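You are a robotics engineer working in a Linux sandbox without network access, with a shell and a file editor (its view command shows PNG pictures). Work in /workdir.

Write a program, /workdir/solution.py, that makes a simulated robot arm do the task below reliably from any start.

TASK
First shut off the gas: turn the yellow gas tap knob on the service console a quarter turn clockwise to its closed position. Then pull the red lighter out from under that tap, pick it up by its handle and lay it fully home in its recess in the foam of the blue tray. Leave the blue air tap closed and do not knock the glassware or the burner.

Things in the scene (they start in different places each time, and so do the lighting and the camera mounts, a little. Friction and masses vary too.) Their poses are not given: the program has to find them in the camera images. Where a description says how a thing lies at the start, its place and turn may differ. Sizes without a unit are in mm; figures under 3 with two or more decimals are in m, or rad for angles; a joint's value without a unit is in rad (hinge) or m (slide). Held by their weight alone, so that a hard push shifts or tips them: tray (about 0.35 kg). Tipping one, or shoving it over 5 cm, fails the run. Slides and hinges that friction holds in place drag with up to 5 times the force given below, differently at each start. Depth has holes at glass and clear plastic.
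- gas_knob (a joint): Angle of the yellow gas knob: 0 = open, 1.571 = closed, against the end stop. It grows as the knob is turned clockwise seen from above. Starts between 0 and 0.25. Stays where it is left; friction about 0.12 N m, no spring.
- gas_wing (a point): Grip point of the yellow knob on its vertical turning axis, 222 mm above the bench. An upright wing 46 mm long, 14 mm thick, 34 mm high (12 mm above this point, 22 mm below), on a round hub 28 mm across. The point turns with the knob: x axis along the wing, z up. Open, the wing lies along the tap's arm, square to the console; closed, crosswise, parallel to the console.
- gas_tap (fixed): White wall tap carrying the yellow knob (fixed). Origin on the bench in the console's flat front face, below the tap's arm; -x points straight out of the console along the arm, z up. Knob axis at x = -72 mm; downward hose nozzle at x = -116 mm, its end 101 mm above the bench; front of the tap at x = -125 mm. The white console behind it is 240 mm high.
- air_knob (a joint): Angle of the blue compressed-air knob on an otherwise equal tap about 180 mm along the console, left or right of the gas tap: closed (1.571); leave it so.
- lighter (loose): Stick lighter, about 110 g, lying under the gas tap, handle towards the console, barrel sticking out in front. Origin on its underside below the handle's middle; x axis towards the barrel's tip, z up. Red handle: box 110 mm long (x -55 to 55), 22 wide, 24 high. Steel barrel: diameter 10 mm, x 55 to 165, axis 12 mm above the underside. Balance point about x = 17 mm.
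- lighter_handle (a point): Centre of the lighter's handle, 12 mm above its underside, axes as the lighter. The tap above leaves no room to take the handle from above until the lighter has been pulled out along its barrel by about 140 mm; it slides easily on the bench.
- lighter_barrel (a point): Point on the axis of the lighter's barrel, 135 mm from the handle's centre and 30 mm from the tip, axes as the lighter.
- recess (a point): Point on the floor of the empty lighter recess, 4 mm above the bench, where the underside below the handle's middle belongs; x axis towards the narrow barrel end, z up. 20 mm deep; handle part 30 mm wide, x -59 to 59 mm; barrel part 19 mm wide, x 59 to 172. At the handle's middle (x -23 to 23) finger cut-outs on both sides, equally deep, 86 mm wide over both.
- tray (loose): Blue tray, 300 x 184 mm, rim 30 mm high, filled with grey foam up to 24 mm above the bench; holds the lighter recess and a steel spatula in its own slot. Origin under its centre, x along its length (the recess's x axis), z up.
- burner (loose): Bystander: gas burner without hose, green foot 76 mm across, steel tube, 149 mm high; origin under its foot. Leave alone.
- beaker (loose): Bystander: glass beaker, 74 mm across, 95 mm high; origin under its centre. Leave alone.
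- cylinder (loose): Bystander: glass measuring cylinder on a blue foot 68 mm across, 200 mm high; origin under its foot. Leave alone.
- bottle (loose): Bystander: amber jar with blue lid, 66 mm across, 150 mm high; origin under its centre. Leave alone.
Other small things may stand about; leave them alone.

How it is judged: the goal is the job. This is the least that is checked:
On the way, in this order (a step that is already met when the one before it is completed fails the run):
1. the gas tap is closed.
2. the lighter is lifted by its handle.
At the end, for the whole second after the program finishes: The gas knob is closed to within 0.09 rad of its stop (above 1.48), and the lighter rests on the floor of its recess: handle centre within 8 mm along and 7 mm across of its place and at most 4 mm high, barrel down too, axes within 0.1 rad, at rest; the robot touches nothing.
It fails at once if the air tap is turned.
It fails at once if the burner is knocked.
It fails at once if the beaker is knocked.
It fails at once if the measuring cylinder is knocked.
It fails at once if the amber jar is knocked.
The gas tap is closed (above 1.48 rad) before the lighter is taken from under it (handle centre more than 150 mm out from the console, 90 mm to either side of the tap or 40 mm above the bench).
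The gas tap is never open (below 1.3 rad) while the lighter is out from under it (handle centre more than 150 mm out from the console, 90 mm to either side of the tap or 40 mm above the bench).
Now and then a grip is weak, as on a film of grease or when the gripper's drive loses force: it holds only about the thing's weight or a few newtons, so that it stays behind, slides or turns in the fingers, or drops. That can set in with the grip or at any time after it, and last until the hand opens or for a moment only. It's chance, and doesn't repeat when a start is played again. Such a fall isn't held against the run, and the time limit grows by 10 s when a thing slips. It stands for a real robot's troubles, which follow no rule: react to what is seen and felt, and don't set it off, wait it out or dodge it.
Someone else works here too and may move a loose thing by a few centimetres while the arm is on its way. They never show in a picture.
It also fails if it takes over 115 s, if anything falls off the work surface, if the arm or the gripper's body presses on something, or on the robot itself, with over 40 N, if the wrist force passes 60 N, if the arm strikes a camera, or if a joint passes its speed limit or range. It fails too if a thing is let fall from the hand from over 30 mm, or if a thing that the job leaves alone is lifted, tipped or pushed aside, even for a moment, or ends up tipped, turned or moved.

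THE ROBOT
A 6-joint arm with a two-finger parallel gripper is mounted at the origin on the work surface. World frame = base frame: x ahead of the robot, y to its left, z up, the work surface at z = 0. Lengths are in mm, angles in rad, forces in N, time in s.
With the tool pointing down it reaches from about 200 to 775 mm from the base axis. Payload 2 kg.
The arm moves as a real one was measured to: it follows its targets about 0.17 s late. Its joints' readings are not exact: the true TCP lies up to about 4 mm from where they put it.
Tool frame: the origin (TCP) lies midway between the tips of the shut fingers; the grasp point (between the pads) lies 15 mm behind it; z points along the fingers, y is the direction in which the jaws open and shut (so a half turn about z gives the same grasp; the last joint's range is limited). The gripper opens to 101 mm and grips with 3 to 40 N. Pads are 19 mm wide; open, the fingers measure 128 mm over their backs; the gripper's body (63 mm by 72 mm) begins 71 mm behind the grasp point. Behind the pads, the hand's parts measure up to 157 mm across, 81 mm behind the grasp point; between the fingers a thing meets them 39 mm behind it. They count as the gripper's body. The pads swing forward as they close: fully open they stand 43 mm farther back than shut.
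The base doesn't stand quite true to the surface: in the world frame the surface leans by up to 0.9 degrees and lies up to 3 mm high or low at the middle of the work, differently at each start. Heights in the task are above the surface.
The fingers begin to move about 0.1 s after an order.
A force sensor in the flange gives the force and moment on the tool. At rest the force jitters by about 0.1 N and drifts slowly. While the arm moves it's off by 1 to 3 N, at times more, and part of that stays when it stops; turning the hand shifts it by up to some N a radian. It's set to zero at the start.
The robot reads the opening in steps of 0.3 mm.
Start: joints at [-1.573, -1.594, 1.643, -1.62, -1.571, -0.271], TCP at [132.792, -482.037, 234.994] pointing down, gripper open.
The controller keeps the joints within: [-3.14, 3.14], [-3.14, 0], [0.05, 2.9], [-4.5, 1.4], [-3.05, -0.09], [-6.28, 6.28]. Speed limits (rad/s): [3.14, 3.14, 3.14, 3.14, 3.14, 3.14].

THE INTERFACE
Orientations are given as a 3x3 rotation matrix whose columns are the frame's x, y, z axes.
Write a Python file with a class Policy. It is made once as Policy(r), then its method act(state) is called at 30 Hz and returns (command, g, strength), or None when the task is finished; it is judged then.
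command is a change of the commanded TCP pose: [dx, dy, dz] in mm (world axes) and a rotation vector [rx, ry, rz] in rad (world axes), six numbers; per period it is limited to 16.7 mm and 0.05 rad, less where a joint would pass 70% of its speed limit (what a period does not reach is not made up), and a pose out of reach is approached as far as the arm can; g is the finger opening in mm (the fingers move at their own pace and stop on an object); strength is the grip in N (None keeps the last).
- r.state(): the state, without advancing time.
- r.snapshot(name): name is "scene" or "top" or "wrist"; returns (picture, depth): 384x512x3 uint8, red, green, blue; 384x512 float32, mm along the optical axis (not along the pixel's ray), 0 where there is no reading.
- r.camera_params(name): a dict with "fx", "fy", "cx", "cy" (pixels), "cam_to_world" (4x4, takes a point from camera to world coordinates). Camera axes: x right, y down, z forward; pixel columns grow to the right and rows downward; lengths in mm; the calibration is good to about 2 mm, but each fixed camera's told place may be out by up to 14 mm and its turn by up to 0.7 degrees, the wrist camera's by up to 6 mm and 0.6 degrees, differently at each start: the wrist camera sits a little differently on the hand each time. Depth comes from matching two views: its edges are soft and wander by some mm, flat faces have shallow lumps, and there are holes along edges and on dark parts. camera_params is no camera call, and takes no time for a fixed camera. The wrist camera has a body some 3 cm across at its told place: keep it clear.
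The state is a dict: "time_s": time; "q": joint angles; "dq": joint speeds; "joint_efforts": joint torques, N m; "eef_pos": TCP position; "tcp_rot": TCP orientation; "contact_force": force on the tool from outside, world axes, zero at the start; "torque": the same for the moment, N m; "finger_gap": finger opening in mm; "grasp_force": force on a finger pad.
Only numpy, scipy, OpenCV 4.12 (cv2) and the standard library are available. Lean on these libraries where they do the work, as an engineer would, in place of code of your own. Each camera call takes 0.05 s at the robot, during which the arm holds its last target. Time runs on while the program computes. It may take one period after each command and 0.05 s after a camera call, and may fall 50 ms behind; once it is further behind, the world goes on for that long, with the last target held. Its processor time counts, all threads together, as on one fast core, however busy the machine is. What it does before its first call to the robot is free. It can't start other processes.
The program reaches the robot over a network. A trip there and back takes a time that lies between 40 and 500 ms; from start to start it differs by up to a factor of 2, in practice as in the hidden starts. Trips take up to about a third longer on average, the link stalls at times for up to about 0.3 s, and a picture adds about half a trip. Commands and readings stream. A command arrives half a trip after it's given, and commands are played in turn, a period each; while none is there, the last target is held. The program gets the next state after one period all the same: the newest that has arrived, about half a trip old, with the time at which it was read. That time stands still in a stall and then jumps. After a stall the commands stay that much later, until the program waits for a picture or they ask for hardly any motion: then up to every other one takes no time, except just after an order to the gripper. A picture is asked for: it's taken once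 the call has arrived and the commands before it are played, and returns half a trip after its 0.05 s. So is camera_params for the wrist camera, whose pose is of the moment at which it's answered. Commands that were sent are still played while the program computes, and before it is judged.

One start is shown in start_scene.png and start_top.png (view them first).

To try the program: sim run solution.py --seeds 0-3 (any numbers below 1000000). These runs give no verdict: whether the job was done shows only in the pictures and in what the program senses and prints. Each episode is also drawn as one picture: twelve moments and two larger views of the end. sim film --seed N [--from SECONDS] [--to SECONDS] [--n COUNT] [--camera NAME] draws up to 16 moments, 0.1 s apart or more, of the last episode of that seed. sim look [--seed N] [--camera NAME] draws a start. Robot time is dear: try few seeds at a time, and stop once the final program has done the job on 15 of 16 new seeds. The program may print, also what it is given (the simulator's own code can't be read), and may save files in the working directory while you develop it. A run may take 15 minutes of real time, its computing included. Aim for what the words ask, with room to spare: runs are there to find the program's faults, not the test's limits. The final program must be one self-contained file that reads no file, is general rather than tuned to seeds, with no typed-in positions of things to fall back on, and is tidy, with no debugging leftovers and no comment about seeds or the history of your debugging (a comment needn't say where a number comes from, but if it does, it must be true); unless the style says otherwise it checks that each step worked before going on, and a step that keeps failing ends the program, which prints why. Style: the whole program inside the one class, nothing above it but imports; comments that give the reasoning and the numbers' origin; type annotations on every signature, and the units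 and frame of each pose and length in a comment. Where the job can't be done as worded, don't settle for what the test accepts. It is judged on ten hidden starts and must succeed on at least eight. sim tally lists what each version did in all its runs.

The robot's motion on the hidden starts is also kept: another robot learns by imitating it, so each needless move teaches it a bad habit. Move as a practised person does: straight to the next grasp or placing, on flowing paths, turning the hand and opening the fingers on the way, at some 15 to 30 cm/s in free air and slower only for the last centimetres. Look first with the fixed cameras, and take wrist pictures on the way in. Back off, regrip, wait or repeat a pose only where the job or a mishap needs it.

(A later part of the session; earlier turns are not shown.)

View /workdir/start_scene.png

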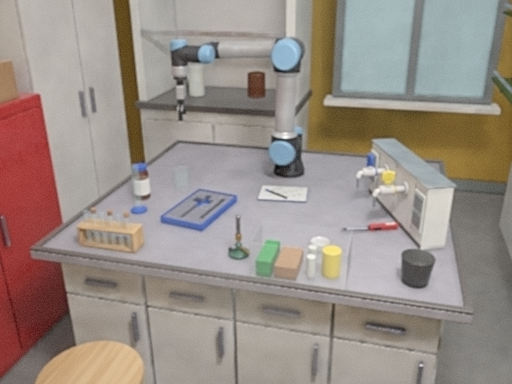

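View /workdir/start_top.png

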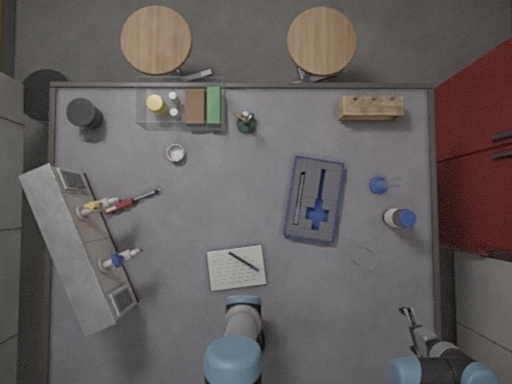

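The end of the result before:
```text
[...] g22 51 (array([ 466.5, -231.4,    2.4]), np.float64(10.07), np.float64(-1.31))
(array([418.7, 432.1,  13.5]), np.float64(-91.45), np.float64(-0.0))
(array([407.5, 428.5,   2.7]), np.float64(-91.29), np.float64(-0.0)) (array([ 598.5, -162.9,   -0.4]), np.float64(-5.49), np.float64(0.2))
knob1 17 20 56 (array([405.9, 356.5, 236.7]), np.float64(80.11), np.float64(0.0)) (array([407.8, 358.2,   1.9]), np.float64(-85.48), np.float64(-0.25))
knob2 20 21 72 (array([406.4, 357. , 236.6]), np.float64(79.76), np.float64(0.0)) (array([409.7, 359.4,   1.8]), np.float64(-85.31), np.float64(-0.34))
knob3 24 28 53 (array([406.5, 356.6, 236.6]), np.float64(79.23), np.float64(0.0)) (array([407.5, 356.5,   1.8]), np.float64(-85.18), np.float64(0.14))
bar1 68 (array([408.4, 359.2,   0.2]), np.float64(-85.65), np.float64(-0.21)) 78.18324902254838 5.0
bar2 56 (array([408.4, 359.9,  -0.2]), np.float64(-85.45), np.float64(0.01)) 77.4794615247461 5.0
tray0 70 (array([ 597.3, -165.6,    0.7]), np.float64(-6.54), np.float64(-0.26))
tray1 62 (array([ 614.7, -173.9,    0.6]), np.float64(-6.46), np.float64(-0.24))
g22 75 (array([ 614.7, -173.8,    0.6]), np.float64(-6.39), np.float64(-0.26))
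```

```bash
cd /workdir; cat > dbg_tail.py <<'E'

import pickle, time as _t, builtins
_Base = Policy
def _d(P): return None if P is None else (P[:3,3].round(1).tolist(),round(float(np.degrees(_Base._yaw(P))),1),round(float(np.degrees(P[2,0])),1))
class _Rec:
    def __init__(s,r,o): s.r=r;s.o=o
    def state(s): return s.r.state()
    def camera_params(s,n):
        p=s.r.camera_params(n);s.o.params[n]=p;return p
    def snapshot(s,n):
        im=s.r.snapshot(n);s.o.pics.append(dict(n=n,im=im,st=s.r.state(),pos=s.o.pos,rot=s.o.rot,sent=list(s.o.sent)));return im
class Policy(_Base):
    def __init__(s,r):
        s.log=[];s.pics=[];s.params={};s.ev=[];super().__init__(_Rec(r,s))
    def say(s,*a): s.ev.append(f"{s.state['time_s']:.2f} "+' '.join(map(str,a)))
    def act(s,st):
        try: c=super().act(st)
        except Exception:
            import traceback;print(traceback.format_exc());c=None
        s.log.append((dict(st),s.pos,s.rot,s.gap))
        if c is None:
            f=f'/workdir/data/r_{_t.time():.4f}.pkl';print('FILE',f);pickle.dump(dict(log=s.log,pics=s.pics,params=s.params,ev=s.ev,mount=s.mount,tap=s.tap),open(f,'wb'))
        return c
    def _find_knob(s,*a): r=super()._find_knob(*a);s.say('knob',_d(r),'tap',_d(s.tap));return r
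    def _find_lighter(s,v,*a):
        r=super()._find_lighter(v,*a);s.say('lighter',_d(r),'tool',_d(np.linalg.inv(v.tool)@r) if r is not None and hasattr(v,'tool') else '');return r
    def _find_recess(s,*a): r=super()._find_recess(*a);s.say('recess',_d(r));return r
    def _close(s,*a):
        s.say('close');r=yield from super()._close(*a);s.say('closed',r,round(s.state['finger_gap'],1));return r
    def _clear_way(s,g): r=super()._clear_way(g);s.say('way',(r[0]-(s.pos[:2]+g[:2,3])/2).round(),round(r[1]));return r
    def _check_home(s,v):
        r=super()._check_home(v);s.say('HOME',r[1],_d(np.linalg.inv(s.recess)@r[0]));return r
E
cat > go.sh <<'E'
#!/bin/bash
# usage: go.sh seeds [extra tail]
cd /workdir; cat solution.py dbg_tail.py $2 > dbg.py
sim run dbg.py --seeds $1 > log.txt 2>&1
python3 - <<'P'
import re,os,pickle
for l in open('log.txt'):
    m=re.match(r'seed (\d+):',l)
    if m: s=m[1]
    if 'FILE' in l:
        os.rename(l.split()[-1],f'data/r{s}.pkl')
        ev=pickle.load(open(f'data/r{s}.pkl','rb'))['ev']
        for e in ev:
            if os.environ.get('V') or 'HOME' in e: print('      ',e)
    elif 'drawn' in l or 'printed' in l: pass
    else: print(l.rstrip().replace('(forces smoothed over 0.04 s; joint_speed as a share of its limit)',''))
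P
E
chmod +x go.sh; V=1 ./go.sh 0-1; ls pics
```

```text
seed 0: stopped at 24.62 s: the force at the wrist passed 60 N (24.62 s, 0.06 s of it while the program computed)
  peaks : {'wrist_N': 60.41, 'joint_speed': 0.62}
    The lighter is not seated: taking it up again.
seed 1: stopped at 27.32 s: the force at the wrist passed 60 N (27.32 s, 0.06 s of it while the program computed)
  peaks : {'wrist_N': 65.23, 'joint_speed': 0.55}
    The lighter is not seated: taking it up again.
    The fingers missed the handle.
    The hand met something: backing off.
2 run
d.png
film_16_0.png
film_16_1.png
film_16_2.png
film_18_0.png
film_18_1.png
look_1.png
m_scene.png
m_top.png
```

View /workdir/pics/film_18_0.png

```bash
cd /workdir; sim film --seed 0 --from 14 --to 24.6 --n 16 --camera wrist
```

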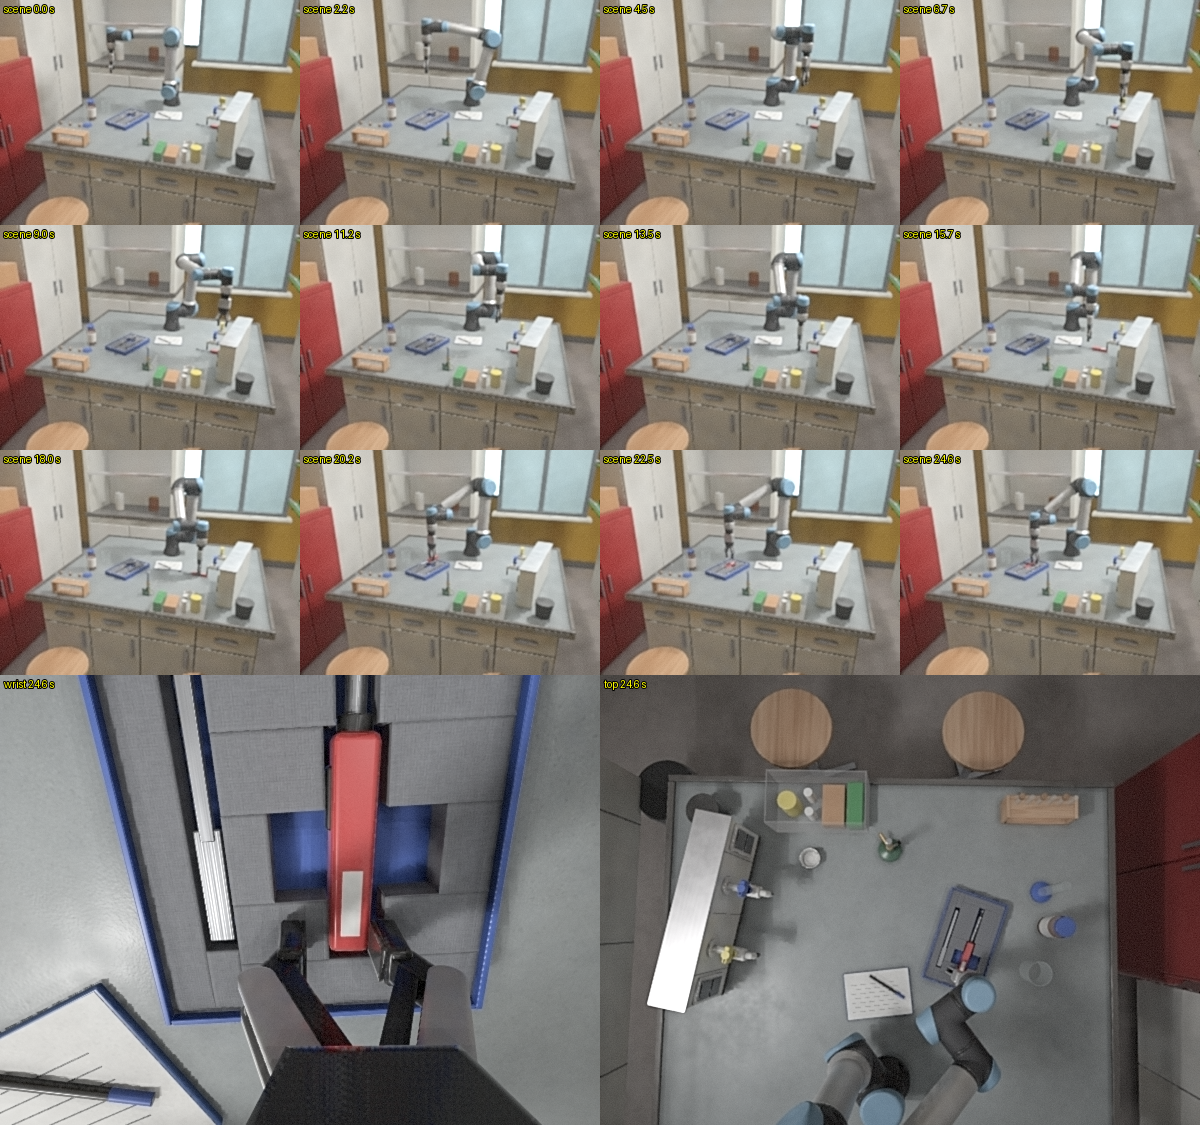

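```text
picture: /workdir/pics/part_0_0.png
```

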